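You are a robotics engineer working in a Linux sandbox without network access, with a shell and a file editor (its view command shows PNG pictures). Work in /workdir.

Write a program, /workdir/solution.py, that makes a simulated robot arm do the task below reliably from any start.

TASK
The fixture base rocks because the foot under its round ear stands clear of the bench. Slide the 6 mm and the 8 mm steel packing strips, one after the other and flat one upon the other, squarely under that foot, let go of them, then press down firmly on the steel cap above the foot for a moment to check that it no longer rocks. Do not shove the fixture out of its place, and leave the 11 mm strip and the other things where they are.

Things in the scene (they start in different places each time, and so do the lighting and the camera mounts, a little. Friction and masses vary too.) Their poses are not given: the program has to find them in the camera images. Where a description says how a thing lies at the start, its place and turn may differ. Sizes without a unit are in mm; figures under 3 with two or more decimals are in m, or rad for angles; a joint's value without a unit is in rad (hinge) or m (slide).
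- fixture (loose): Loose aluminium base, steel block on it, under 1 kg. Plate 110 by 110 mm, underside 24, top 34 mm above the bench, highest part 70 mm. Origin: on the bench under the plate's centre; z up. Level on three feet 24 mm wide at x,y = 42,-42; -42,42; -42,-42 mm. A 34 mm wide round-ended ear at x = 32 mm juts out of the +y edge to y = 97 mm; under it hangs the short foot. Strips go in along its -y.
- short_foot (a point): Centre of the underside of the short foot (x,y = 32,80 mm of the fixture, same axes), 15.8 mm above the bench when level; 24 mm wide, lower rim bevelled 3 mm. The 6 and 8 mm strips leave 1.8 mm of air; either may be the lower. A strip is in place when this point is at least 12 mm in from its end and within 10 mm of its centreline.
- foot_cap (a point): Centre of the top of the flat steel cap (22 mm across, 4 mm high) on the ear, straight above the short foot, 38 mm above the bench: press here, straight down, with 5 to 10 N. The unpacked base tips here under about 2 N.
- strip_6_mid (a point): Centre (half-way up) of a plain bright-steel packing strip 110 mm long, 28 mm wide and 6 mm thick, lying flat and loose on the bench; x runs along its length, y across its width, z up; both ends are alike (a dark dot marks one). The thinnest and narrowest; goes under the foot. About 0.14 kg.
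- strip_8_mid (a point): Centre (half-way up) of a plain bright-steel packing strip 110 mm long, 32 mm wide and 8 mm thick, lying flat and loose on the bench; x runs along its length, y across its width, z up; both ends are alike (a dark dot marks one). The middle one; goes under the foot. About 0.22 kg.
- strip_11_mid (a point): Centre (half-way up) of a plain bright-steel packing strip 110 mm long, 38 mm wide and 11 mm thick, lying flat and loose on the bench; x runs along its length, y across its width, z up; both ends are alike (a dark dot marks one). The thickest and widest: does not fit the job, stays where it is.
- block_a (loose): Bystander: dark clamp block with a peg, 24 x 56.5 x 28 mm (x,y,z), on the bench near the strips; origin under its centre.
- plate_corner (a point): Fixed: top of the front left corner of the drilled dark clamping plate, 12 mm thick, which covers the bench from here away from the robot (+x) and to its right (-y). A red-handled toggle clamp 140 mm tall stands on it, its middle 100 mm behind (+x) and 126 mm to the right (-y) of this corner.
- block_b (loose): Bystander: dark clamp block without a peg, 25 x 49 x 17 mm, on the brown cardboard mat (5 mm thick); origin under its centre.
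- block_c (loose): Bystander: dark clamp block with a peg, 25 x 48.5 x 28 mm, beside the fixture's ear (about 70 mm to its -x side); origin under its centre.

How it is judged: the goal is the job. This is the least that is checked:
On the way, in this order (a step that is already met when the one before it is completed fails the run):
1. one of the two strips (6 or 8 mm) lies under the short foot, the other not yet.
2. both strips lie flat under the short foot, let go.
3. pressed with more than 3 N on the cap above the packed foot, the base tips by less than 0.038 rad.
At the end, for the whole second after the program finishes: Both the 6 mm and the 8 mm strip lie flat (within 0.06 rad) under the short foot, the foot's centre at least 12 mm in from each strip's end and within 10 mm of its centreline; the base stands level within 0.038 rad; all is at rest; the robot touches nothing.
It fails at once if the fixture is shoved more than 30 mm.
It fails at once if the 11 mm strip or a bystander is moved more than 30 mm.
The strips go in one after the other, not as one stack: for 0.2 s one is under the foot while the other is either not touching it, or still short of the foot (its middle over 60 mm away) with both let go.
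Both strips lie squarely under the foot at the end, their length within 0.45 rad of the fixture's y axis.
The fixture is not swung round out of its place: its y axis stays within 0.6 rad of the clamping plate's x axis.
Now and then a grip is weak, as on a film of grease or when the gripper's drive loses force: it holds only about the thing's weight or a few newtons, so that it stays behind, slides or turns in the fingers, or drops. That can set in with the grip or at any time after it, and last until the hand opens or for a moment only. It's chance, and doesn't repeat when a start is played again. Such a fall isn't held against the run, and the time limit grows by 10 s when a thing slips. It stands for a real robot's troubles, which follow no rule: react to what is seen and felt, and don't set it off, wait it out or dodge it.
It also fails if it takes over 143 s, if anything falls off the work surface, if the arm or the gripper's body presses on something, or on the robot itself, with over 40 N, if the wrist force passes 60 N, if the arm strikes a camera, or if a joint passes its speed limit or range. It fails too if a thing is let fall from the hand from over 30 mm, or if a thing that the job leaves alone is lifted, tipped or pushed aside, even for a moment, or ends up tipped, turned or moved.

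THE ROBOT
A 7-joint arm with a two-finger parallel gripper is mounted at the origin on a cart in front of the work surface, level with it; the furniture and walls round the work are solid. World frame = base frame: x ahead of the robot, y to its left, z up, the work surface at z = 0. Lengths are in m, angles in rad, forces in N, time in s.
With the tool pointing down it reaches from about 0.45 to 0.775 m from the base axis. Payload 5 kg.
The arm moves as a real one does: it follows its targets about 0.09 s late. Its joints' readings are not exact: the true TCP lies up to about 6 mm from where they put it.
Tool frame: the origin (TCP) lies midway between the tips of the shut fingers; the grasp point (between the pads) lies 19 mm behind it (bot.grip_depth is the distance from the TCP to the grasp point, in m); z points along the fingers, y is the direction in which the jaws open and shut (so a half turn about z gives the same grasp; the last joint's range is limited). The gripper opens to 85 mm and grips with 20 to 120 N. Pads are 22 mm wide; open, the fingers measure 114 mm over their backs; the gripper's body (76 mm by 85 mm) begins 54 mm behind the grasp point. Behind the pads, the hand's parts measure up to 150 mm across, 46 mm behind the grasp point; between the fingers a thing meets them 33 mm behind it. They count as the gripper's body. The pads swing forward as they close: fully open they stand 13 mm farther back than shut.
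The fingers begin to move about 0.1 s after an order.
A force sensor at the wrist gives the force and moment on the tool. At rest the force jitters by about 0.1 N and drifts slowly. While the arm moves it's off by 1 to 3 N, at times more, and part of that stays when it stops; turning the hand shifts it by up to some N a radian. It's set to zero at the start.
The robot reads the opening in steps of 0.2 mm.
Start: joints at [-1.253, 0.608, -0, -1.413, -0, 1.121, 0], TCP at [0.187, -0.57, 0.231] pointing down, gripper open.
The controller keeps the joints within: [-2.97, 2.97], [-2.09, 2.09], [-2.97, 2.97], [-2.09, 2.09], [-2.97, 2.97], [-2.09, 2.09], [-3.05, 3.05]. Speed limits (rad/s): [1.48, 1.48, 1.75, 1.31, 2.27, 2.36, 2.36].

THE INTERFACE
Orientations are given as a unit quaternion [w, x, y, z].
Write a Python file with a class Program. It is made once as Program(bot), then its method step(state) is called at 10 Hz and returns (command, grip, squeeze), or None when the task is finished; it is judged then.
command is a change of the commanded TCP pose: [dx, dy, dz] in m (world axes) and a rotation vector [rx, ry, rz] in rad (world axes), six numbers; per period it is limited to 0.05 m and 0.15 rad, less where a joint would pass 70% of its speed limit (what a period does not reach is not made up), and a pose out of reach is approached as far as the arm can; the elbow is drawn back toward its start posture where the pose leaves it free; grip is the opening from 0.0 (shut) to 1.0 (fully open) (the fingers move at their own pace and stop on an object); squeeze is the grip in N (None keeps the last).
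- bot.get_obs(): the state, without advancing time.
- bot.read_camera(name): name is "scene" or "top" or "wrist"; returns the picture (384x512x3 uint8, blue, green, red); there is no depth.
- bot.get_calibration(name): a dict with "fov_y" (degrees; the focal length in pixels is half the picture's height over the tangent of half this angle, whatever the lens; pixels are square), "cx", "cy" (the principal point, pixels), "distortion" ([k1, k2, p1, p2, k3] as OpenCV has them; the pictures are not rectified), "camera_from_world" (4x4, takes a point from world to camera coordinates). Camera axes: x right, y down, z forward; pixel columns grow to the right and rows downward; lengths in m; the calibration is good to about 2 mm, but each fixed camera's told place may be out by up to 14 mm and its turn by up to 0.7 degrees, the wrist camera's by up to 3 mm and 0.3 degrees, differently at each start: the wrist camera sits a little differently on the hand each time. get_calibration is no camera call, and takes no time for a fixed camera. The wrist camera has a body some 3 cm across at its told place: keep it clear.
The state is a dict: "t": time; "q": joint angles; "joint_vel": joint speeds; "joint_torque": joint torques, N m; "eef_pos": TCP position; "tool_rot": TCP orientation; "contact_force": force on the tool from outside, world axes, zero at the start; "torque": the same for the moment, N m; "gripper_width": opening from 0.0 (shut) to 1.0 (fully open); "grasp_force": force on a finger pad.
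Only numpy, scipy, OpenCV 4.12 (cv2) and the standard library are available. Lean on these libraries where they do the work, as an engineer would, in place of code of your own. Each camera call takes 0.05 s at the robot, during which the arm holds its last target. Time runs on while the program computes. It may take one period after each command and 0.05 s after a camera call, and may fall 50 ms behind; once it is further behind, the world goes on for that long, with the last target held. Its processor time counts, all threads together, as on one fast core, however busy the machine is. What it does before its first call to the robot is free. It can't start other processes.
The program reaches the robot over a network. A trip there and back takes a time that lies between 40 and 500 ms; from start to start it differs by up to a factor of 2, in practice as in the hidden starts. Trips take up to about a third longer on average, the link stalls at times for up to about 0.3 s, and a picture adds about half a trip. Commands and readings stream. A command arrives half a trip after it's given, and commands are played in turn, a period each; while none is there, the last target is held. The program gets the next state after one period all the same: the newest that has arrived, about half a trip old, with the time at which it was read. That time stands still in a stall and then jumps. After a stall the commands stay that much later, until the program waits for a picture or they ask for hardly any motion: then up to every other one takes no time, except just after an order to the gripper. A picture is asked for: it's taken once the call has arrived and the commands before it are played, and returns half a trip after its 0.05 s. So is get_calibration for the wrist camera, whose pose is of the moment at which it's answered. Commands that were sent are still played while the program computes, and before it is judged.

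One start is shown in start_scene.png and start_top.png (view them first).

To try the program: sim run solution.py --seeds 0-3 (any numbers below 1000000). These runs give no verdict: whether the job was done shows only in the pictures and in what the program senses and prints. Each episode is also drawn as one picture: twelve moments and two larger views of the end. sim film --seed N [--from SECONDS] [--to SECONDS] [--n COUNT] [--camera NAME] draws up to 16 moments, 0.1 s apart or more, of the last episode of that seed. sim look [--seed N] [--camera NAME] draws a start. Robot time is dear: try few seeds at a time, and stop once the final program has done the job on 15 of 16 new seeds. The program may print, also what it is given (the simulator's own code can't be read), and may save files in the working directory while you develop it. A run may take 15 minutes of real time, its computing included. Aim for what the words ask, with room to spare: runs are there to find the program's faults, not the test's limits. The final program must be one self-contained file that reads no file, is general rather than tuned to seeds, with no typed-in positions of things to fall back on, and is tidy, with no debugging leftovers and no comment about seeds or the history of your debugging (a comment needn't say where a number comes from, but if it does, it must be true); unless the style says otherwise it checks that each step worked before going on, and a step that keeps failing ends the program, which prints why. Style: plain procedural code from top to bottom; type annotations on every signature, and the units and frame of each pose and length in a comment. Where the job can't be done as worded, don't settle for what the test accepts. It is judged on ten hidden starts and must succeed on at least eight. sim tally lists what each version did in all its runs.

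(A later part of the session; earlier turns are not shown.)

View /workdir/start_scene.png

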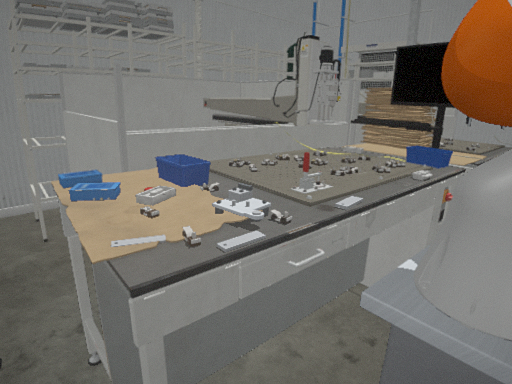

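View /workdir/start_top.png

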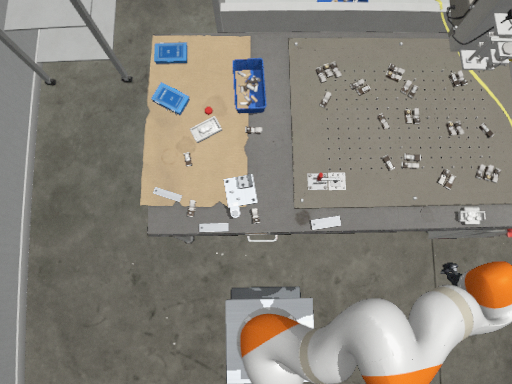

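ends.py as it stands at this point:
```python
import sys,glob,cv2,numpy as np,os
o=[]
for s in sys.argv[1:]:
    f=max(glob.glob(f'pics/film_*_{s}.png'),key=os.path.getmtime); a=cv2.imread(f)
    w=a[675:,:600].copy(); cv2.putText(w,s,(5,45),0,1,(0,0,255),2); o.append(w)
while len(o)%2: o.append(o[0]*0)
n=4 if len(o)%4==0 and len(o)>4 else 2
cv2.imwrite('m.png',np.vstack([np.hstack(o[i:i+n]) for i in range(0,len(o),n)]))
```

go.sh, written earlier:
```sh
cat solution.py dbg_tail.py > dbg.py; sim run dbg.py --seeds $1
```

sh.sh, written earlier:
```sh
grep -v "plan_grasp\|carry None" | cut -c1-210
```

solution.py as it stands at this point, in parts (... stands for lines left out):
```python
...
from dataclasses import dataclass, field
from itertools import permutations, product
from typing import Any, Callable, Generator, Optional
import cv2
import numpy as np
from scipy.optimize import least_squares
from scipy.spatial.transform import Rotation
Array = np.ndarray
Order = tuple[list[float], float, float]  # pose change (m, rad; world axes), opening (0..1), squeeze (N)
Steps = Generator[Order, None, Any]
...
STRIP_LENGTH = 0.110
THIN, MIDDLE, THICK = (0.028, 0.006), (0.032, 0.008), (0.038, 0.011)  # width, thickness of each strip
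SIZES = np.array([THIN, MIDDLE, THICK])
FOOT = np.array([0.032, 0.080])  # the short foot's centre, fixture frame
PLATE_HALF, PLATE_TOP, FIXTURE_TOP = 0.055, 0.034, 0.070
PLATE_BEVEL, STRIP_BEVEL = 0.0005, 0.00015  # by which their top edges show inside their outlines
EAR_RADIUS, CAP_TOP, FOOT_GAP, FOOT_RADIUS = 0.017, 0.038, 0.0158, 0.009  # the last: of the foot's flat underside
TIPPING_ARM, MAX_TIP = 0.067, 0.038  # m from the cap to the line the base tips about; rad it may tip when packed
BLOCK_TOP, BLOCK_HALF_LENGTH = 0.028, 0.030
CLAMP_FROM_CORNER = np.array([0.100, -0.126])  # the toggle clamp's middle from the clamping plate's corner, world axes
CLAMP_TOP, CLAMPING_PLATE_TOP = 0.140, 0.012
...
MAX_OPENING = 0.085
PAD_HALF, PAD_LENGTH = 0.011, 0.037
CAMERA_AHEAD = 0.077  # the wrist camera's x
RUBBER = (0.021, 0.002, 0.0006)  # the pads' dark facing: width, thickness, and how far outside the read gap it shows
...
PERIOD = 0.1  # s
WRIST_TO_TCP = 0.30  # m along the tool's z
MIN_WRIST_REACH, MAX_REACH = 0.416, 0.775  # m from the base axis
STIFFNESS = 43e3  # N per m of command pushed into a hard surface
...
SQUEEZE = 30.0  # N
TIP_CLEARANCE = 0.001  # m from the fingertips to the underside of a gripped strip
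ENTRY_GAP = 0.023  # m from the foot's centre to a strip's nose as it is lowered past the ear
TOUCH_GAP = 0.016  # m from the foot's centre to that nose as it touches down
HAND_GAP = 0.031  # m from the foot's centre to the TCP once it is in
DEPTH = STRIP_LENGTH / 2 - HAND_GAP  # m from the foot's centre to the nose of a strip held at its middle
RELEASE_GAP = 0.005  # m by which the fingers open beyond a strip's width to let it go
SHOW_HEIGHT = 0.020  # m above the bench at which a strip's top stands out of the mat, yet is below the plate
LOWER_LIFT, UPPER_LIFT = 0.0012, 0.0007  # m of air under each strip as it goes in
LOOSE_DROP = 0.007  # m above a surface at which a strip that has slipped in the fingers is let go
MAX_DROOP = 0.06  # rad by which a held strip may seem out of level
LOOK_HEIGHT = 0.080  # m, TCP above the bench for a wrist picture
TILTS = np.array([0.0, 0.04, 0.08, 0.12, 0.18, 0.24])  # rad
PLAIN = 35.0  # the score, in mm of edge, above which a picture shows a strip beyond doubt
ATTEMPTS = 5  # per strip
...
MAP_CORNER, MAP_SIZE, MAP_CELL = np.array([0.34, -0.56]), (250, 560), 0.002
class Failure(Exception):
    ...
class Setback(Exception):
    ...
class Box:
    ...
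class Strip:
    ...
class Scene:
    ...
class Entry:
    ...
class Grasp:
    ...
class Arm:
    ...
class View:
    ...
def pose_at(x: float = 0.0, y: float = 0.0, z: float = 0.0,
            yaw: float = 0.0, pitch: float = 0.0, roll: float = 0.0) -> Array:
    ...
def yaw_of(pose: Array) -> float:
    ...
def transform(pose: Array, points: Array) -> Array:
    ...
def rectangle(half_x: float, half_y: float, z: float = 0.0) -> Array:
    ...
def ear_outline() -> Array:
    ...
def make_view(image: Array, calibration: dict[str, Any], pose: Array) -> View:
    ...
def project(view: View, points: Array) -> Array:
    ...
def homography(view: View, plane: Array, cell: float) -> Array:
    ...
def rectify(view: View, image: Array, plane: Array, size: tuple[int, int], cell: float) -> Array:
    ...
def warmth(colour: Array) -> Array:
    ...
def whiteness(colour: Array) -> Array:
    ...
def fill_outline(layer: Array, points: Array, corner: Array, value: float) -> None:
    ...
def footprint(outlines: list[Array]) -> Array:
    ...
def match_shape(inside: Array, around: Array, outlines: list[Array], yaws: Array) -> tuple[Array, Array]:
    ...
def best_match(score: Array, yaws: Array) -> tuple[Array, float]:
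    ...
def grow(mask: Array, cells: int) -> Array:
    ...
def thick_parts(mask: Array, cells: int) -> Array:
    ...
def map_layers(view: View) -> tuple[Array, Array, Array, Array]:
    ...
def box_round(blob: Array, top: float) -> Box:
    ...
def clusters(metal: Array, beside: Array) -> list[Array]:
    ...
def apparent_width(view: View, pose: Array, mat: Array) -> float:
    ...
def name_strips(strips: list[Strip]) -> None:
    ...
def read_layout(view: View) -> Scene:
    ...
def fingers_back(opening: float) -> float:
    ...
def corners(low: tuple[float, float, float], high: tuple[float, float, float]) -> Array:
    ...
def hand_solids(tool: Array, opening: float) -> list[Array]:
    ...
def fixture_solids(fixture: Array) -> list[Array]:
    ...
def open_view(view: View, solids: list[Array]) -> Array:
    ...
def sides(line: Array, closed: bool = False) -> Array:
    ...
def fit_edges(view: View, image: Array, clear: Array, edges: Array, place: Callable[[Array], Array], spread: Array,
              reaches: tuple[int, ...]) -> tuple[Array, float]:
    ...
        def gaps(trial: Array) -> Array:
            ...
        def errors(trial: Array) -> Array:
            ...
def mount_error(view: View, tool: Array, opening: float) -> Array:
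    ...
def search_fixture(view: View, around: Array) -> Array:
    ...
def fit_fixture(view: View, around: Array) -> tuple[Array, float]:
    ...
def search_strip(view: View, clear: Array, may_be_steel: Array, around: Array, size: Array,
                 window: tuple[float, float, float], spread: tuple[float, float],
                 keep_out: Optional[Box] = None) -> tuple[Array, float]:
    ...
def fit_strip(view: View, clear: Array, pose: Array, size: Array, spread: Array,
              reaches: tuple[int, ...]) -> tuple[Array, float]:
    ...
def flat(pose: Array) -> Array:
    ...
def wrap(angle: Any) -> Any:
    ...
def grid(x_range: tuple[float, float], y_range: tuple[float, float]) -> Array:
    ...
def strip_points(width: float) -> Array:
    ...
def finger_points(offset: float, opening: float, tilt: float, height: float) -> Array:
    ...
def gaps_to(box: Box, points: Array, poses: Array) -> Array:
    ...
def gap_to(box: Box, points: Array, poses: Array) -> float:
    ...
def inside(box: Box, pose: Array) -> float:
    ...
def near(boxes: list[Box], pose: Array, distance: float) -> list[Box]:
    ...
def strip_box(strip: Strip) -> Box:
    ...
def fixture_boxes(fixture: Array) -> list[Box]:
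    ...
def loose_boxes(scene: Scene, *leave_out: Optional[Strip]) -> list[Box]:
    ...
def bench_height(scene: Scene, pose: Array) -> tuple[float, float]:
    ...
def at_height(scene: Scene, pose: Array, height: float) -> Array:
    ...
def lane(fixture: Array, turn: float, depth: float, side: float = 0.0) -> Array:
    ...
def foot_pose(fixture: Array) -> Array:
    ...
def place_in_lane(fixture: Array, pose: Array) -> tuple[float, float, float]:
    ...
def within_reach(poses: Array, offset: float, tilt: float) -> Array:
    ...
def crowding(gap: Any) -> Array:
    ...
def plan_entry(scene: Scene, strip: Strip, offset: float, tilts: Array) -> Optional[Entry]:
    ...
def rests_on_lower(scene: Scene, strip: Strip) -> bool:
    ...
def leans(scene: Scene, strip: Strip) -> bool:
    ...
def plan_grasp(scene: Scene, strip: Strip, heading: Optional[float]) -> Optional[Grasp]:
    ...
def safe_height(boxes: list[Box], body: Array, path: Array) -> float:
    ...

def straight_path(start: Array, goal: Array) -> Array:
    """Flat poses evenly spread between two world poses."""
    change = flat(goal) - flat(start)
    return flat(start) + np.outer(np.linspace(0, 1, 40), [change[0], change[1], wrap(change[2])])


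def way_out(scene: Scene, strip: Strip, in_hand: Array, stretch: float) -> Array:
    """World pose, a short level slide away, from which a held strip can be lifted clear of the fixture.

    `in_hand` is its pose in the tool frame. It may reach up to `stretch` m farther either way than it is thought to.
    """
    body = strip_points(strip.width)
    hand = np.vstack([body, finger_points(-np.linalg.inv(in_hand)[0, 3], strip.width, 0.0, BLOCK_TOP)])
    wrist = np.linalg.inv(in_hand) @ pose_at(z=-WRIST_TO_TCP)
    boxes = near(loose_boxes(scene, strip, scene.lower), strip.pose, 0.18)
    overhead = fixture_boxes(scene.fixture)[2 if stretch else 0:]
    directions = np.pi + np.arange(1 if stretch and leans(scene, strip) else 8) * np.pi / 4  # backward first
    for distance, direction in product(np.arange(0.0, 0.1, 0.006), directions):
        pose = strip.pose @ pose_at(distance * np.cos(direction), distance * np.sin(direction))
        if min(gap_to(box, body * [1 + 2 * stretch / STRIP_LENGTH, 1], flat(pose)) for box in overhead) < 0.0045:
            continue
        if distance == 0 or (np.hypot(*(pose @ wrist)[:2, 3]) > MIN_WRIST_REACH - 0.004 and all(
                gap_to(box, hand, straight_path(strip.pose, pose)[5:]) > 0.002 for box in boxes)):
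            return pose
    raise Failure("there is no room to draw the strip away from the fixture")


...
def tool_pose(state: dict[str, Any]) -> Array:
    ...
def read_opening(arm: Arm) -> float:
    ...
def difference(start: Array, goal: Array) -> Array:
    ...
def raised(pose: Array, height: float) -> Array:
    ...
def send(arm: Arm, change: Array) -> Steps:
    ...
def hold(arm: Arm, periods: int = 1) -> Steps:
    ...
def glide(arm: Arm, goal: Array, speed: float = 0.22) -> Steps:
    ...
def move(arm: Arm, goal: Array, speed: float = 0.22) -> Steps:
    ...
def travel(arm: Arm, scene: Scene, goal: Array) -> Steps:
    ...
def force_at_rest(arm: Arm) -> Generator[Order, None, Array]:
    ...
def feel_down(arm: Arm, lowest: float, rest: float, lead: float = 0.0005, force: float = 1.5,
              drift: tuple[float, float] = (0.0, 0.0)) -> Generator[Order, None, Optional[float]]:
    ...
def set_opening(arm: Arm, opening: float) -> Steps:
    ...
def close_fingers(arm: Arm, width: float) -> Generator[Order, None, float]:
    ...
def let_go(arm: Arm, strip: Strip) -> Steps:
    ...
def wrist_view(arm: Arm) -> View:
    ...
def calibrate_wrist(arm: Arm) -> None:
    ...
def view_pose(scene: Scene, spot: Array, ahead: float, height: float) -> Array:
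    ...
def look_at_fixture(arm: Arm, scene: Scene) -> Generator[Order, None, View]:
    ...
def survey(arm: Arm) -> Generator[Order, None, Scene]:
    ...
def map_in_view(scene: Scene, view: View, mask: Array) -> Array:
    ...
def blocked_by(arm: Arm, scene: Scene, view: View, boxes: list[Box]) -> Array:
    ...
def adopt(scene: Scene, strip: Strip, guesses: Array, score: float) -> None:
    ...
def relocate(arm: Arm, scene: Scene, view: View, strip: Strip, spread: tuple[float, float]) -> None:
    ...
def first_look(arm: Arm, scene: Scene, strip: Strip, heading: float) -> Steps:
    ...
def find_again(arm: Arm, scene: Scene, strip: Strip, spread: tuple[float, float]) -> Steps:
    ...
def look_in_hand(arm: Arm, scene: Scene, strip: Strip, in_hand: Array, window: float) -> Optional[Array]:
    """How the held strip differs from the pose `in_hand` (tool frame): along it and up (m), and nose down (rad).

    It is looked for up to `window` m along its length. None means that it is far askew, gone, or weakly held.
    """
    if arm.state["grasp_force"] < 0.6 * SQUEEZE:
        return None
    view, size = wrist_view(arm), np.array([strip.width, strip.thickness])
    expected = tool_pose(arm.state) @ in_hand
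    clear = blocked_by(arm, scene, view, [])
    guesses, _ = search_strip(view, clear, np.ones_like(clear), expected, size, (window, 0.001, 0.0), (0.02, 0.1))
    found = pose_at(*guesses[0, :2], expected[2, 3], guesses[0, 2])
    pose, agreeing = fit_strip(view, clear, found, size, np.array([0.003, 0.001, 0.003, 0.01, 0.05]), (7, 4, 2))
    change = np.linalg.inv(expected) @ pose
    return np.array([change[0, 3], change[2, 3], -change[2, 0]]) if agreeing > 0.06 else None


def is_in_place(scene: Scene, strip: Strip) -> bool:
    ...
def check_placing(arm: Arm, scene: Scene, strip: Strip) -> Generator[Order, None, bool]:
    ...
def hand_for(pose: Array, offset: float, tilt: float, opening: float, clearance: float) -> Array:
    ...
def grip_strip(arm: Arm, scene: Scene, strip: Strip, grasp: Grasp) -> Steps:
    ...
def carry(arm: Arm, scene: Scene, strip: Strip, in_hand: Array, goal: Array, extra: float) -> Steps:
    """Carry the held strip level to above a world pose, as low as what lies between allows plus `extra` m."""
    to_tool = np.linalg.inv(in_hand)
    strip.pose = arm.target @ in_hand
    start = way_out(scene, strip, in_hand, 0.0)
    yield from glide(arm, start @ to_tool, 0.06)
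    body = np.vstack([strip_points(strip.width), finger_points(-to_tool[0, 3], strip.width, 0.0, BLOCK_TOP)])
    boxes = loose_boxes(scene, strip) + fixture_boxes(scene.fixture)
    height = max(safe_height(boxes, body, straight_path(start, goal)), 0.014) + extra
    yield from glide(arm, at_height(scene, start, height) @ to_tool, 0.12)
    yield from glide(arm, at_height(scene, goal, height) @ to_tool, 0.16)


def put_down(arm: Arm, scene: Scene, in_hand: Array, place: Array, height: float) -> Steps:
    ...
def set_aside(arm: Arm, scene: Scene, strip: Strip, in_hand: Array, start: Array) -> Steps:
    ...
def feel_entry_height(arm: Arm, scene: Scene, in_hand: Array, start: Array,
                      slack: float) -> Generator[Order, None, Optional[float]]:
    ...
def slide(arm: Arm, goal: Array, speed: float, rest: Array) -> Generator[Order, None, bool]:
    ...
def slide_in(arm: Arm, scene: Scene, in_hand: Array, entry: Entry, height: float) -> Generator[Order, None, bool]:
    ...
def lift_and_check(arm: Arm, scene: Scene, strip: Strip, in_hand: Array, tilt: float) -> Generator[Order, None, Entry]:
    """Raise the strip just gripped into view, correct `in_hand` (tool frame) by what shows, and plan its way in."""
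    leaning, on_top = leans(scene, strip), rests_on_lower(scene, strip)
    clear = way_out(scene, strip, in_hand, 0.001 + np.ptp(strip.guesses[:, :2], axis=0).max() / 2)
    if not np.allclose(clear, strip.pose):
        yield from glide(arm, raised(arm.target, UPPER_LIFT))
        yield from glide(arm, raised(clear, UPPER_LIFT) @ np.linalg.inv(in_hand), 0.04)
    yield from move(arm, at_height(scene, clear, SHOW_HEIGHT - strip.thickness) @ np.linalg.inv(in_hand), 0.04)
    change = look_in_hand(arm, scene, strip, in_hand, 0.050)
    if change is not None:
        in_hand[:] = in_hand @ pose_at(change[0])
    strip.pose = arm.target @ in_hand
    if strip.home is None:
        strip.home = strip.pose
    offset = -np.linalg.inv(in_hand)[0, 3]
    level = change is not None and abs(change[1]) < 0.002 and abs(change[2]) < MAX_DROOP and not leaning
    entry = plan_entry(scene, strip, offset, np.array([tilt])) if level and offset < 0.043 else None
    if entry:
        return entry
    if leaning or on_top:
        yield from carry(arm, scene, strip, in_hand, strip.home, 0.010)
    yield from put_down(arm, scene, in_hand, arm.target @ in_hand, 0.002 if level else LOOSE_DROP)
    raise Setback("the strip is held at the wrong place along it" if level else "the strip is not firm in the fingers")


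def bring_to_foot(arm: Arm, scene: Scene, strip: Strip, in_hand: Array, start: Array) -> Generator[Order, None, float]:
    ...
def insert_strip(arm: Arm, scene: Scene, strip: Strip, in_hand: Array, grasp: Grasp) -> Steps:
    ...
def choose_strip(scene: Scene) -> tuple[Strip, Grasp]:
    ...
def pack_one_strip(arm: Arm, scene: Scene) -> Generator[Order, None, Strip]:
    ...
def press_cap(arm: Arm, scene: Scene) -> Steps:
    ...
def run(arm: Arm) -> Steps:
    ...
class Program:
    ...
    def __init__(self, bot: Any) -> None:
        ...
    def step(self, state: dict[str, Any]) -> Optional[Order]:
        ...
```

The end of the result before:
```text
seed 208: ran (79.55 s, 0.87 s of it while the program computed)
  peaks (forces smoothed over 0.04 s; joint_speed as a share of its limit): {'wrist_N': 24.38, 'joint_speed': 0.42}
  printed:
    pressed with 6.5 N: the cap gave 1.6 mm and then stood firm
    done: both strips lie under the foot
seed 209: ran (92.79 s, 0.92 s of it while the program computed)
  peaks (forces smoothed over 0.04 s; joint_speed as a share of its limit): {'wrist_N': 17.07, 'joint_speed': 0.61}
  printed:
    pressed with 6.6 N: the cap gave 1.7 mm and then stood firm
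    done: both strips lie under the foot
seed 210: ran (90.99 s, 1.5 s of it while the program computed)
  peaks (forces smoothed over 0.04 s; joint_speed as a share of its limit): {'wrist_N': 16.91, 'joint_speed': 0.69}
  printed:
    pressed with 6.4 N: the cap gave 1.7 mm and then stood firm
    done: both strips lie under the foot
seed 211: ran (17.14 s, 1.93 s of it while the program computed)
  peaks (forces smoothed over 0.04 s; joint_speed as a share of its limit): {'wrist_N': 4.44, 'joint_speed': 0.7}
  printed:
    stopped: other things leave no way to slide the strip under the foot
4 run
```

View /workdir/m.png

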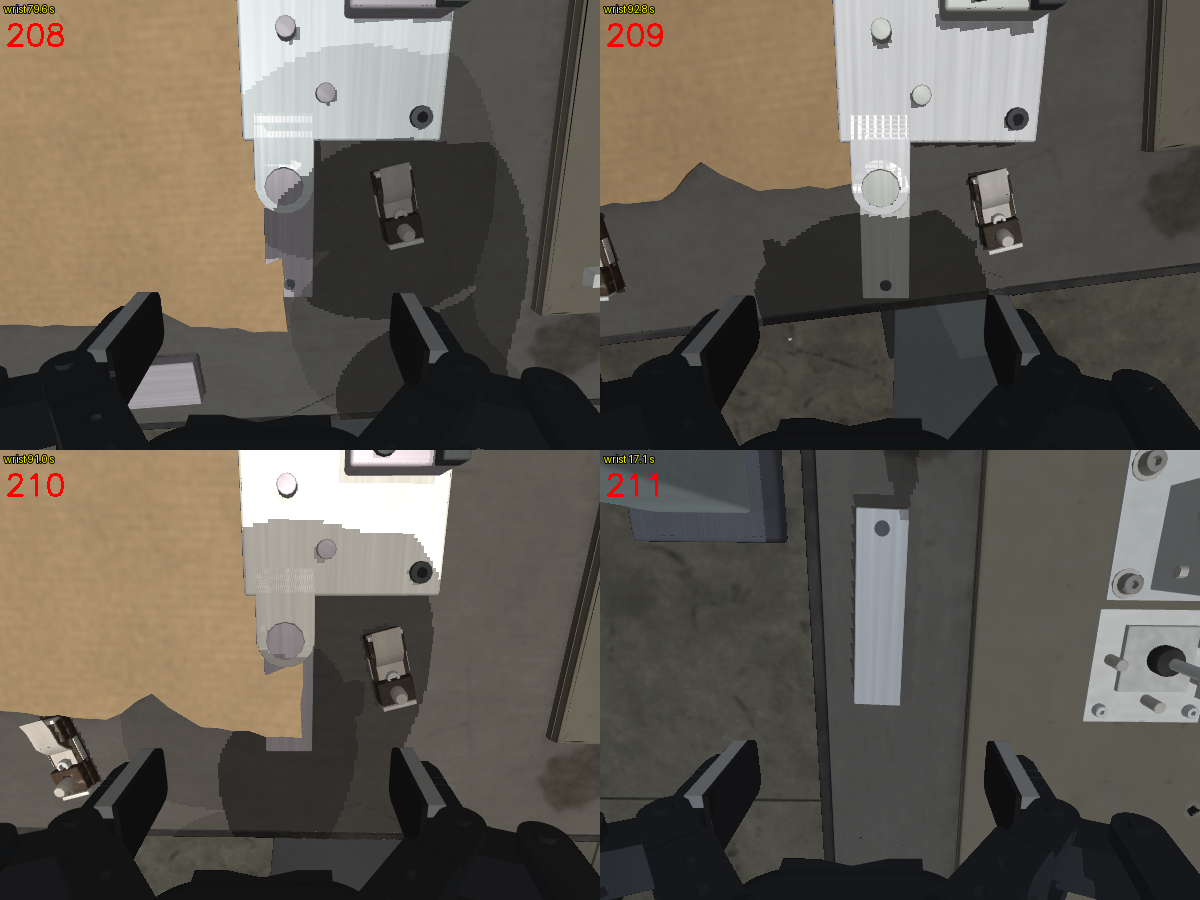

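```bash
cd /workdir && f=$(sim look --seed 211 --camera top | sed 's/picture: //'); cp $f top211.png; python3 t11.py top211.png;  sim film --seed 211 --from 6 --to 10 --n 4 --camera wrist
```

View /workdir/m.png

```text
(384, 512, 3)
[ 0.386 -0.212  1.511] 0.028 [ -0.  -4. -10.] [-0.036 -0.347  1.511]
[0.5   0.31  1.391] 0.032 [-4. -0. -6.] [0.078 0.175 1.391]
[0.4   0.164 1.271] 0.038 [-8. -4. -2.] [-0.022  0.029  1.271]
picture: /workdir/pics/part_1_211.png
```

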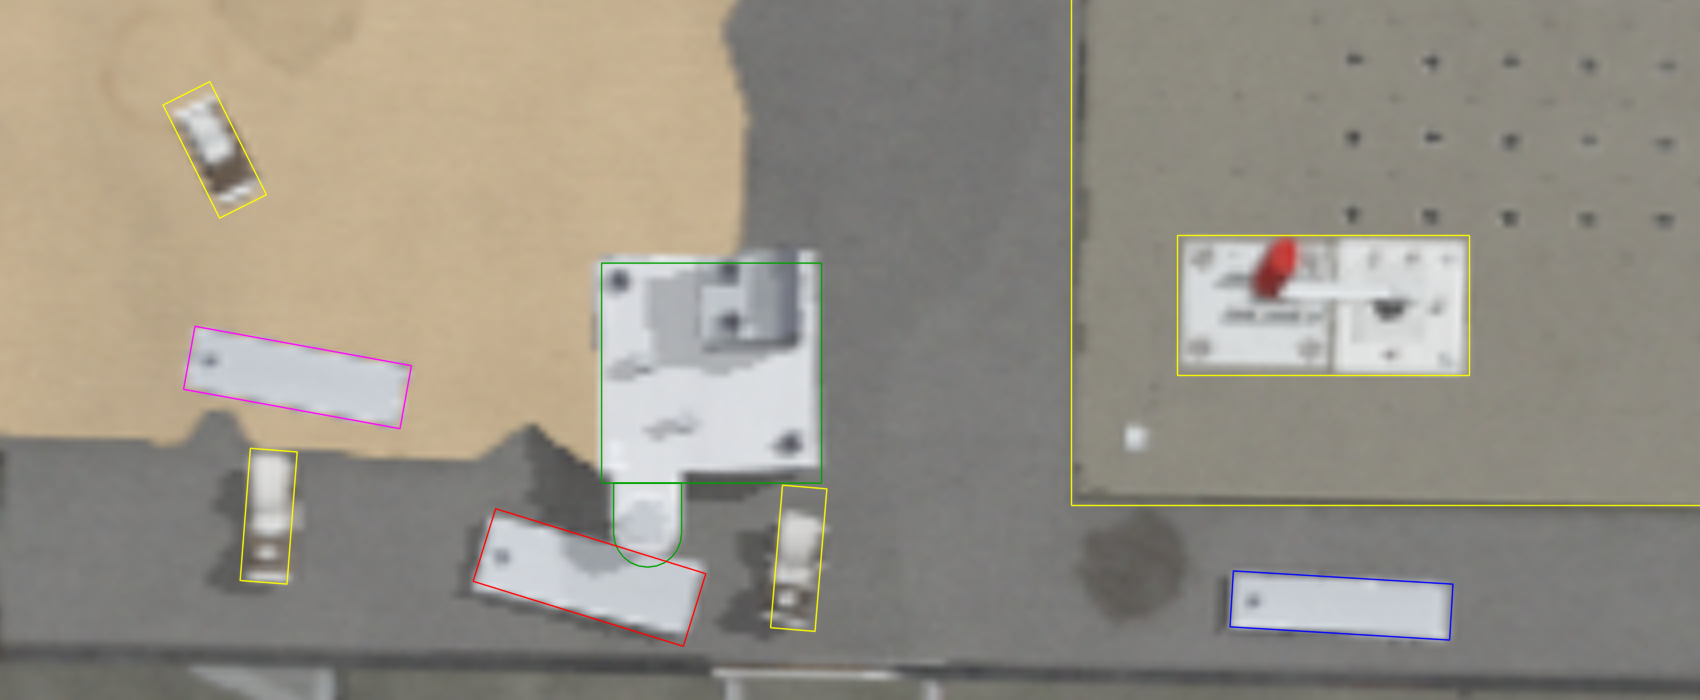

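```bash
cd /workdir && sim run solution.py --seeds 212-215 | grep -v drawn; python3 ends.py 212 213 214 215
```

View /workdir/m.png

```text
seed 212: ran (99.91 s, 2.03 s of it while the program computed)
  peaks (forces smoothed over 0.04 s; joint_speed as a share of its limit): {'wrist_N': 12.68, 'joint_speed': 0.59}
  printed:
    pressed with 6.9 N: the cap gave 1.7 mm and then stood firm
    done: both strips lie under the foot
seed 213: ran (13.57 s, 2.11 s of it while the program computed)
  peaks (forces smoothed over 0.04 s; joint_speed as a share of its limit): {'wrist_N': 2.31, 'joint_speed': 0.45}
  printed:
    stopped: other things leave no way to slide the strip under the foot
seed 214: ran (121.88 s, 1.31 s of it while the program computed)
  peaks (forces smoothed over 0.04 s; joint_speed as a share of its limit): {'wrist_N': 14.66, 'joint_speed': 0.49}
  printed:
    34 s: the strip is not firm in the fingers
    54 s: the strip is not firm in the fingers
    75 s: the strip is not firm in the fingers
    96 s: the strip is not firm in the fingers
    117 s: the strip is not firm in the fingers
    stopped: no success in 5 attempts; in the last, the strip is not firm in the fingers
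seed 215: ran (98.98 s, 0.69 s of it while the program computed)
  peaks (forces smoothed over 0.04 s; joint_speed as a share of its limit): {'wrist_N': 14.68, 'joint_speed': 0.57}
  printed:
    19 s: the strip is not firm in the fingers
    57 s: the strip is not firm in the fingers
    pressed with 6.0 N: the cap gave 1.7 mm and then stood firm
    done: both strips lie under the foot
4 run
```

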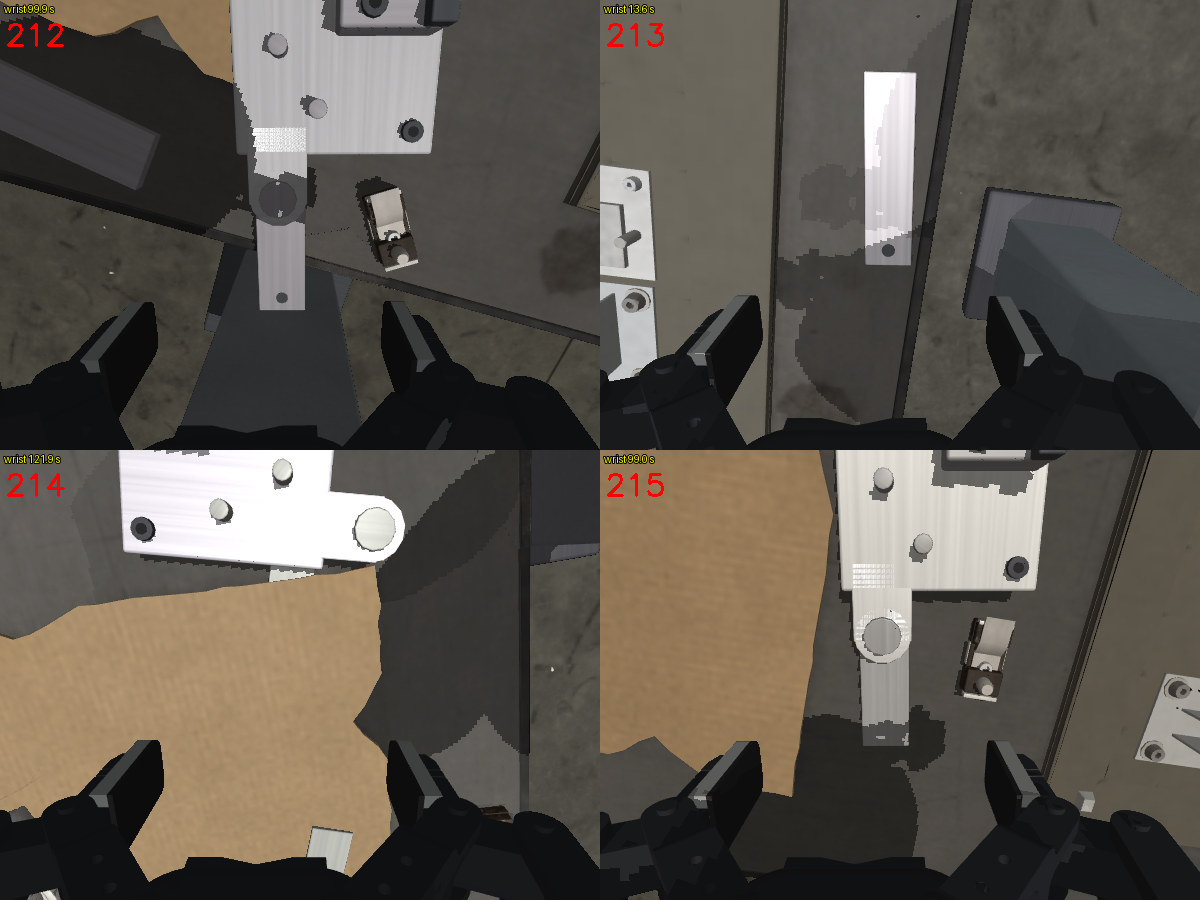

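```bash
cd /workdir && f=$(sim look --seed 213 --camera top | sed 's/picture: //'); cp $f top213.png; python3 t11.py top213.png;  sim film --seed 214 --from 10 --to 36 --n 12 --camera wrist
```

View /workdir/m.png

```bash
cd /workdir && cp $(ls -t pics/part_*_214.png | head -1) m1.png
```

View /workdir/m1.png

```text
(384, 512, 3)
[ 0.388 -0.31   1.691] 0.028 [ -0.  -4. -10.] [-0.103 -0.392  1.691]
[0.518 0.268 1.451] 0.032 [-5. -1. -5.] [0.027 0.186 1.451]
[0.422 0.126 1.871] 0.038 [-8. -4. -2.] [-0.069  0.044  1.871]
picture: /workdir/pics/part_2_214.png
```

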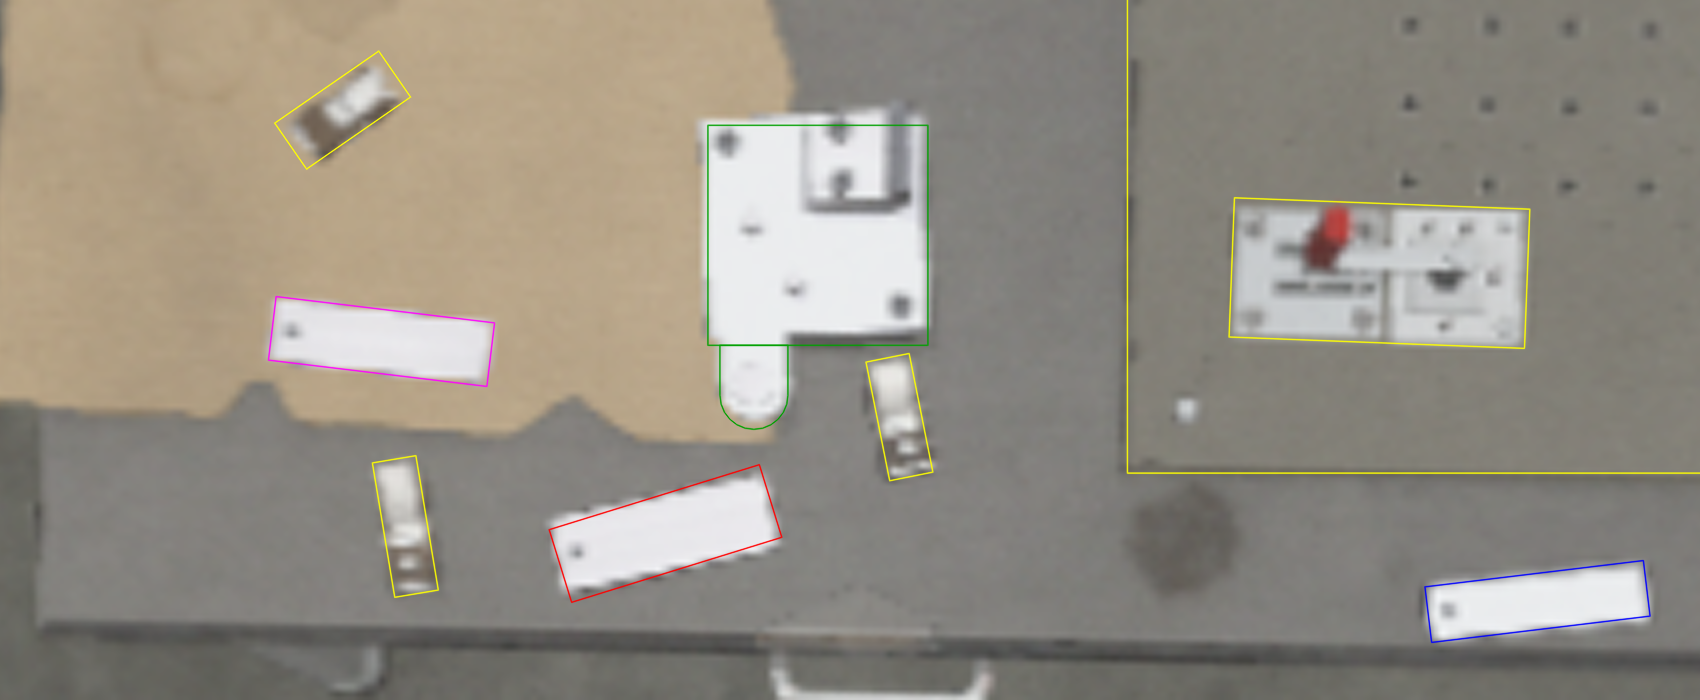

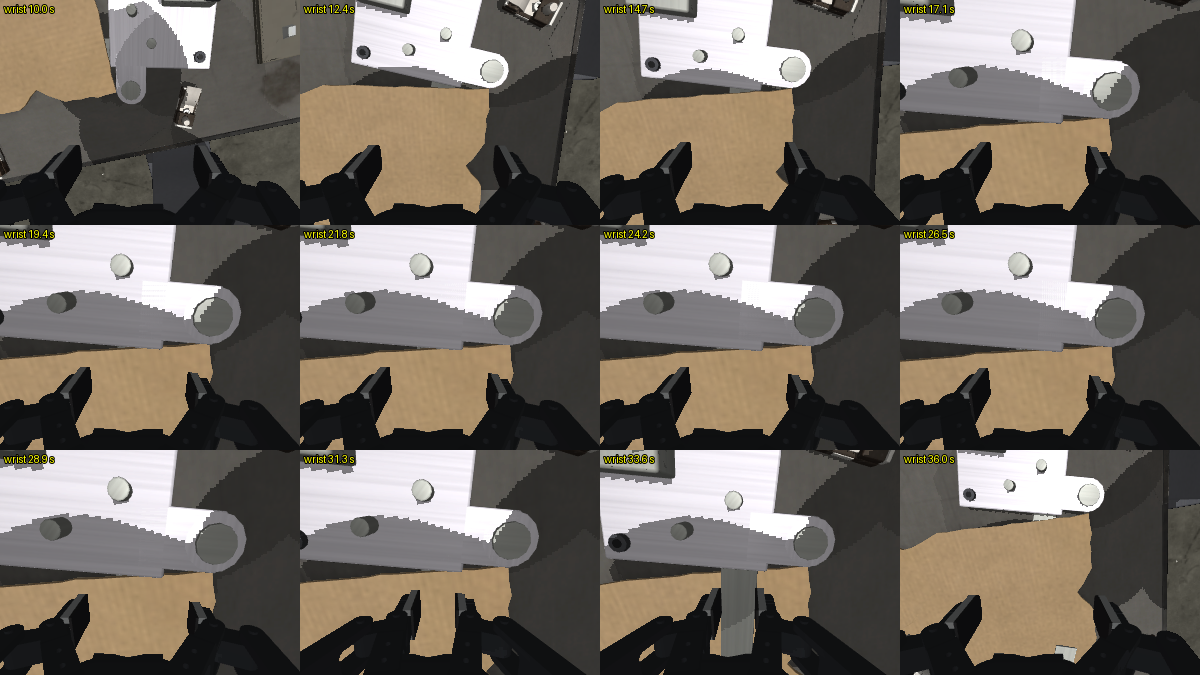

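```bash
cd /workdir && cat > e.py <<'EOF'
exec(open('ed.py').read())
cut('def way_out(','    for distance, direction in product','''def way_out(scene: Scene, strip: Strip, in_hand: Array, overhead: list[Box], stretch: float) -> Array:
    """World pose, a short level slide away, from which a held strip can be lifted past the boxes `overhead`.

    It may reach up to `stretch` m farther either way than it is thought to.
    """
    body = strip_points(strip.width)
    hand = np.vstack([body, finger_points(-np.linalg.inv(in_hand)[0, 3], strip.width, 0.0, BLOCK_TOP)])
    wrist = np.linalg.inv(in_hand) @ pose_at(z=-WRIST_TO_TCP)
    height = strip.pose[2, 3] - bench_height(scene, strip.pose)[0]
    boxes = [box for box in near(loose_boxes(scene, strip, scene.lower), strip.pose, 0.18) if box.top > height - 0.002]
    directions = np.pi + np.arange(1 if leans(scene, strip) else 8) * np.pi / 4  # backward first
''')
rep('way_out(scene, strip, in_hand, 0.0)','way_out(scene, strip, in_hand, fixture_boxes(scene.fixture), 0.0)')
cut('    clear = way_out(scene, strip, in_hand, 0.001','    change = look_in_hand(arm, scene, strip, in_hand, 0.050)','''    to_tool, overhead = np.linalg.inv(in_hand), fixture_boxes(scene.fixture)
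    stretch = 0.001 + np.ptp(strip.guesses[:, :2], axis=0).max() / 2
    clear = way_out(scene, strip, in_hand, overhead[2:], stretch)  # the ear, with the foot under it
    if not np.allclose(clear, strip.pose):
        yield from glide(arm, raised(arm.target, UPPER_LIFT))
        yield from glide(arm, raised(clear, UPPER_LIFT) @ to_tool, 0.04)
    strip.pose = at_height(scene, clear, SHOW_HEIGHT - strip.thickness)
    yield from glide(arm, strip.pose @ to_tool, 0.04)
    yield from move(arm, way_out(scene, strip, in_hand, overhead, stretch) @ to_tool, 0.06)
''')
rep('''    level = change is not None and abs(change[1]) < 0.002 and abs(change[2]) < MAX_DROOP and not leaning
''','''    level = change is not None and abs(change[1]) < 0.0035 and abs(change[2]) < 1.5 * MAX_DROOP and not leaning
''')
rep('''    if arm.state["grasp_force"] < 0.6 * SQUEEZE:
        return None
''','''    if arm.state["grasp_force"] < 0.6 * SQUEEZE or abs(read_opening(arm) - arm.held_width) > 0.0005:
        return None  # the pads close a little on a strip that has slid to their tips
''')
rep('''or abs(change[2]) > 0.035''','') if 'or abs(change[2]) > 0.035' in s else None
done()
EOF
python3 e.py; sed -n '/^def lift_and_check/,/^def bring_to_foot/p' solution.py; bash go.sh 214,215,207 | tee log.txt | bash sh.sh | grep -v "mount_err\|fit_fix"
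```

```text
def lift_and_check(arm: Arm, scene: Scene, strip: Strip, in_hand: Array, tilt: float) -> Generator[Order, None, Entry]:
    """Raise the strip just gripped into view, correct `in_hand` (tool frame) by what shows, and plan its way in."""
    leaning, on_top = leans(scene, strip), rests_on_lower(scene, strip)
    to_tool, overhead = np.linalg.inv(in_hand), fixture_boxes(scene.fixture)
    stretch = 0.001 + np.ptp(strip.guesses[:, :2], axis=0).max() / 2
    clear = way_out(scene, strip, in_hand, overhead[2:], stretch)  # the ear, with the foot under it
    if not np.allclose(clear, strip.pose):
        yield from glide(arm, raised(arm.target, UPPER_LIFT))
        yield from glide(arm, raised(clear, UPPER_LIFT) @ to_tool, 0.04)
    strip.pose = at_height(scene, clear, SHOW_HEIGHT - strip.thickness)
    yield from glide(arm, strip.pose @ to_tool, 0.04)
    yield from move(arm, way_out(scene, strip, in_hand, overhead, stretch) @ to_tool, 0.06)
    change = look_in_hand(arm, scene, strip, in_hand, 0.050)
    if change is not None:
        in_hand[:] = in_hand @ pose_at(change[0])
    strip.pose = arm.target @ in_hand
    if strip.home is None:
        strip.home = strip.pose
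    offset = -np.linalg.inv(in_hand)[0, 3]
    level = change is not None and abs(change[1]) < 0.0035 and abs(change[2]) < 1.5 * MAX_DROOP and not leaning
    entry = plan_entry(scene, strip, offset, np.array([tilt])) if level and offset < 0.043 else None
    if entry:
        return entry
    if leaning or on_top:
        yield from carry(arm, scene, strip, in_hand, strip.home, 0.010)
    yield from put_down(arm, scene, in_hand, arm.target @ in_hand, 0.002 if level else LOOSE_DROP)
    raise Setback("the strip is held at the wrong place along it" if level else "the strip is not firm in the fingers")


def bring_to_foot(arm: Arm, scene: Scene, strip: Strip, in_hand: Array, start: Array) -> Generator[Order, None, float]:
seed 214: ran (116.7 s, 1.52 s of it while the program computed)
  peaks (forces smoothed over 0.04 s; joint_speed as a share of its limit): {'wrist_N': 21.0, 'joint_speed': 0.5}
  printed:
    d/r_17992219864_5198.pkl
    [12.0] search_strip n=185 [ 0.5374  0.0775 -1.7158] sd [0.0051 0.0137 0.1458] | 2.02202
    [12.0] search_strip n=195 [ 0.5345  0.0781 -1.7408] sd [0.0049 0.0135 0.1277] | 1.89376
    [12.0] search_strip n=194 [ 0.5424  0.1268 -1.7908] sd [0.0078 0.0184 0.1073] | -0.47134
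    [16.0-28.2] feel_down -0.00490
    [29.1-30.8] close_fingers 0.02673
    [33.1] search_strip n=2 [ 0.559   0.1714 -1.7667] sd [0.0001 0.0005 0.    ] | 55.74611
    [33.1] look_in_hand [-0.0171  0.0021  0.0385]
    34 s: the strip is held at the wrong place along it
    [37.0] search_strip n=4 [ 0.5592  0.1717 -1.8169] sd [0.0005 0.0005 0.0125] | 95.82011
    [40.7-42.9] feel_down 0.00169
    [43.9-45.0] close_fingers 0.02673
    [46.1] search_strip n=2 [ 0.5588  0.1723 -1.8044] sd [0.0001 0.0005 0.    ] | 120.75367
    [46.1] look_in_hand [0.0002 0.0016 0.0359]
    [49.9] search_strip n=4 [ 0.4125  0.0751 -0.2647] sd [0.0005 0.0005 0.    ] | 114.56547
    [49.9] look_in_hand [-0.0002 -0.0007 -0.0092]
    [53.0-60.7] feel_down 0.00365
    [49.9-60.7] feel_entry_height 0.00309
       entry [0.     0.     0.     0.     0.0282 0.    ] h 0.00309
    [63.9] slid; force range [1.213  0.9627 0.931 ]
    [66.5] search_strip n=2 [ 0.462   0.0618 -0.2642] sd [0.0005 0.0001 0.    ] | 138.31996
       lane [-0.0004  0.027  -0.0013] w 0.028 heights [[0.5423, 0.1039, 0.0036], [0.5605, 0.175, 0.0039], [0.4138, 0.0759, 0.0031]]
    [65.1-66.5] check_placing True
    [69.9] search_strip n=4 [0.5601 0.3156 1.2208] sd [0.0019 0.0007 0.0125] | 84.86103
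    [69.9] search_strip n=2 [0.5582 0.3162 1.2208] sd [0.0002 0.0005 0.    ] | 269.95915
    [69.9] search_strip n=4 [0.5557 0.3182 1.2208] sd [0.0033 0.0012 0.0108] | 142.94581
    [73.5-76.0] feel_down 0.00141
    [77.2-78.3] close_fingers 0.03081
    [79.5] search_strip n=2 [0.5587 0.3176 1.2208] sd [0.0002 0.0005 0.    ] | 117.55012
    [79.5] look_in_hand [0.0005 0.0007 0.0031]
    [83.2] search_strip n=1 [ 0.4133  0.0791 -0.3128] sd [0. 0. 0.] | 89.08342
    [83.2] look_in_hand [-0.0001 -0.0007  0.0008]
    [86.0-90.3] feel_down 0.00932
    [83.2-90.3] feel_entry_height 0.00910
       entry [ 0.574  -0.05    0.     -0.0013  0.0285  0.    ] h 0.0091
    [94.7] slid; force range [1.0726 1.0933 0.7286]
    [97.2] search_strip n=2 [ 0.4617  0.0608 -0.2638] sd [0.0005 0.0001 0.    ] | 149.01335
       lane [ 0.0012  0.0281 -0.0026] w 0.032 heights [[0.5423, 0.1039, 0.0036], [0.5605, 0.175, 0.0039], [0.4138, 0.0759, 0.0031], [0.557, 0.313, 0.0043]]
    [96.0-97.2] check_placing True
    [100.8-104.8] feel_down 0.04109
    [104.8-108.0] feel_down None
    pressed with 7.3 N: the cap gave 1.7 mm and then stood firm
    [97.2-112.6] press_cap None
    [114.2] search_strip n=1 [ 0.4621  0.0607 -0.2638] sd [0. 0. 0.] | 150.51933
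       lane [ 0.0002  0.028  -0.0024] w 0.032 heights [[0.5423, 0.1039, 0.0036], [0.5605, 0.175, 0.0039], [0.4138, 0.0759, 0.0031], [0.557, 0.313, 0.0043]]
    [112.9-114.2] check_placing True
    done: both strips lie under the foot
seed 215: ran (78.73 s, 0.77 s of it while the program computed)
  peaks (forces smoothed over 0.04 s; joint_speed as a share of its limit): {'wrist_N': 13.46, 'joint_speed': 0.57}
  printed:
    d/r_17992219867_5197.pkl
    [8.5] search_strip n=1 [ 0.5875  0.1429 -1.5158] sd [0. 0. 0.] | 158.22066
    [8.5] search_strip n=2 [ 0.5855  0.1428 -1.5158] sd [0.0005 0.     0.    ] | 128.29771
    [8.5] search_strip n=4 [ 0.5816  0.1406 -1.5158] sd [0.0004 0.0004 0.0108] | 122.43640
    [11.5-14.8] feel_down 0.00184
    [15.6-16.7] close_fingers 0.02673
    [17.7] search_strip n=4 [ 0.5875  0.1419 -1.5158] sd [0.0005 0.0005 0.    ] | 115.78931
    [17.7] look_in_hand [ 0.0001 -0.0014  0.0259]
    [21.1] search_strip n=2 [0.5345 0.0175 0.1474] sd [0.0005 0.0001 0.    ] | 113.90000
    [21.1] look_in_hand [ 0.0004 -0.0002  0.0088]
    [23.8-29.0] feel_down 0.00432
    [21.1-29.0] feel_entry_height 0.00377
       entry [0.     0.     0.     0.     0.0281 0.    ] h 0.00377
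    [32.2] slid; force range [1.3414 0.7969 1.3031]
    [34.4] search_strip n=2 [0.5851 0.0251 0.1482] sd [0.0005 0.0001 0.    ] | 120.87498
       lane [-0.0002  0.0274 -0.0005] w 0.028 heights [[0.5873, 0.1469, 0.0041], [0.5346, 0.0175, 0.0038]]
    [33.3-34.4] check_placing True
    [37.3] search_strip n=1 [0.5194 0.3412 1.5108] sd [0. 0. 0.] | 84.48589
    [37.3] search_strip n=2 [0.5214 0.3411 1.5108] sd [0.     0.0005 0.    ] | 267.49999
    [37.3] search_strip n=2 [0.5255 0.3419 1.5108] sd [0.0005 0.     0.    ] | 156.96064
    [40.5-42.6] feel_down 0.00129
    [43.4-44.5] close_fingers 0.03081
    [45.4] search_strip n=3 [0.5214 0.3426 1.5108] sd [0.     0.0008 0.    ] | 115.53587
    [45.4] look_in_hand [ 0.001  -0.0021 -0.0294]
    [49.1] search_strip n=1 [0.5337 0.0175 0.1492] sd [0. 0. 0.] | 117.18561
    [49.1] look_in_hand [-0.0003 -0.0008 -0.0019]
    [51.7-55.5] feel_down 0.01000
    [49.1-55.5] feel_entry_height 0.00978
       entry [ 0.1832  0.      0.     -0.0005  0.029   0.    ] h 0.00978
    [59.5] slid; force range [0.8706 0.899  1.093 ]
    [61.7] search_strip n=1 [0.5852 0.0251 0.1484] sd [0. 0. 0.] | 138.62594
       lane [ 0.0007  0.028  -0.0004] w 0.032 heights [[0.5873, 0.1469, 0.0041], [0.5346, 0.0175, 0.0038], [0.5212, 0.3376, 0.0042]]
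    [60.6-61.7] check_placing True
    [64.9-67.0] feel_down 0.04189
    [67.0-69.7] feel_down None
    pressed with 6.8 N: the cap gave 1.7 mm and then stood firm
    [61.7-75.2] press_cap None
    [76.6] search_strip n=1 [0.5852 0.0251 0.1484] sd [0. 0. 0.] | 136.17511
       lane [ 0.0013  0.0277 -0.0004] w 0.032 heights [[0.5873, 0.1469, 0.0041], [0.5346, 0.0175, 0.0038], [0.5212, 0.3376, 0.0042]]
    [75.6-76.6] check_placing True
    done: both strips lie under the foot
seed 207: ran (102.91 s, 1.07 s of it while the program computed)
  peaks (forces smoothed over 0.04 s; joint_speed as a share of its limit): {'wrist_N': 19.54, 'joint_speed': 0.7}
  printed:
    d/r_17992219864_5199.pkl
    [12.2] search_strip n=4 [ 0.4234 -0.266   1.4508] sd [0.0001 0.0005 0.0125] | 251.65562
    [12.2] search_strip n=1 [ 0.4256 -0.2662  1.4258] sd [0. 0. 0.] | 66.94522
    [12.2] search_strip n=9 [ 0.4297 -0.2658  1.4258] sd [0.0004 0.0014 0.0118] | 21.77465
    [15.9-20.7] feel_down 0.00116
    [21.5-22.7] close_fingers 0.02673
    [23.8] search_strip n=1 [ 0.4234 -0.2664  1.4383] sd [0. 0. 0.] | 107.83300
    [23.8] look_in_hand [-0.0001  0.0017  0.027 ]
    [27.8] search_strip n=2 [0.5096 0.0672 0.2142] sd [0.0005 0.0001 0.    ] | 130.56495
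    [27.8] look_in_hand [-0.0004 -0.0002  0.0255]
    [30.6-35.6] feel_down 0.00428
    [27.8-35.6] feel_entry_height 0.00372
       entry [0.2001 0.2    0.     0.     0.0279 0.    ] h 0.00372
    [39.5] slid; force range [1.9921 1.3195 0.9662]
    [42.2] search_strip n=72 [0.5587 0.0846 0.0123] sd [0.0015 0.0014 0.0181] | -0.69000
       lane [-0.0006  0.0279 -0.0003] w 0.028 heights [[0.4229, -0.2704, 0.0034], [0.5095, 0.0685, 0.0037]]
    [40.9-42.2] check_placing True
    [45.7] search_strip n=3 [0.4726 0.3006 1.6558] sd [0.0017 0.0001 0.    ] | 80.34193
    [45.7] search_strip n=2 [0.4746 0.3007 1.6558] sd [0.0005 0.     0.    ] | 261.08184
    [45.7] search_strip n=1 [0.4786 0.3011 1.6558] sd [0. 0. 0.] | 108.63978
    [49.2-52.3] feel_down 0.00088
    [53.2-54.3] close_fingers 0.03081
    55 s: the strip dropped from the fingers
    [58.0] search_strip n=2 [0.475  0.3017 1.6558] sd [0.     0.0005 0.    ] | 241.17265
    [61.8-63.4] feel_down 0.00089
    [64.2-65.3] close_fingers 0.03081
    [66.3] search_strip n=1 [0.476  0.3013 1.6558] sd [0. 0. 0.] | 129.23087
    [66.3] look_in_hand [0.     0.0006 0.0046]
    [69.9] search_strip n=2 [0.5089 0.0677 0.2125] sd [0.0005 0.0001 0.    ] | 130.89243
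    [69.9] look_in_hand [ 0.0006 -0.0006  0.0134]
    [72.7-76.7] feel_down 0.00989
    [69.9-76.7] feel_entry_height 0.00967
       entry [ 0.3452  0.2     0.     -0.0003  0.028   0.    ] h 0.00967
    [81.5] slid; force range [1.5863 0.8393 1.0586]
    [84.1] search_strip n=9 [0.56   0.0839 0.0115] sd [0.0013 0.0005 0.0124] | 40.17032
       lane [ 0.0119  0.0283 -0.0006] w 0.032 heights [[0.4229, -0.2704, 0.0034], [0.5095, 0.0685, 0.0037], [0.4755, 0.2968, 0.0038], [0.4754, 0.2973, 0.0038]]
    [82.8-84.1] check_placing True
    [87.5-90.6] feel_down 0.04174
    [90.6-94.3] feel_down None
    pressed with 6.1 N: the cap gave 1.7 mm and then stood firm
    [84.1-98.9] press_cap None
    [100.4] search_strip n=9 [0.5592 0.0843 0.0226] sd [0.0013 0.0005 0.0124] | 40.21177
       lane [0.0227 0.0285 0.0002] w 0.032 heights [[0.4229, -0.2704, 0.0034], [0.5095, 0.0685, 0.0037], [0.4755, 0.2968, 0.0038], [0.4754, 0.2973, 0.0038]]
    [99.2-100.4] check_placing True
    done: both strips lie under the foot
seed 207 drawn, picture: /workdir/pics/film_53_207.png
seed 214 drawn, picture: /workdir/pics/film_53_214.png
seed 215 drawn, picture: /workdir/pics/film_53_215.png
3 run
```

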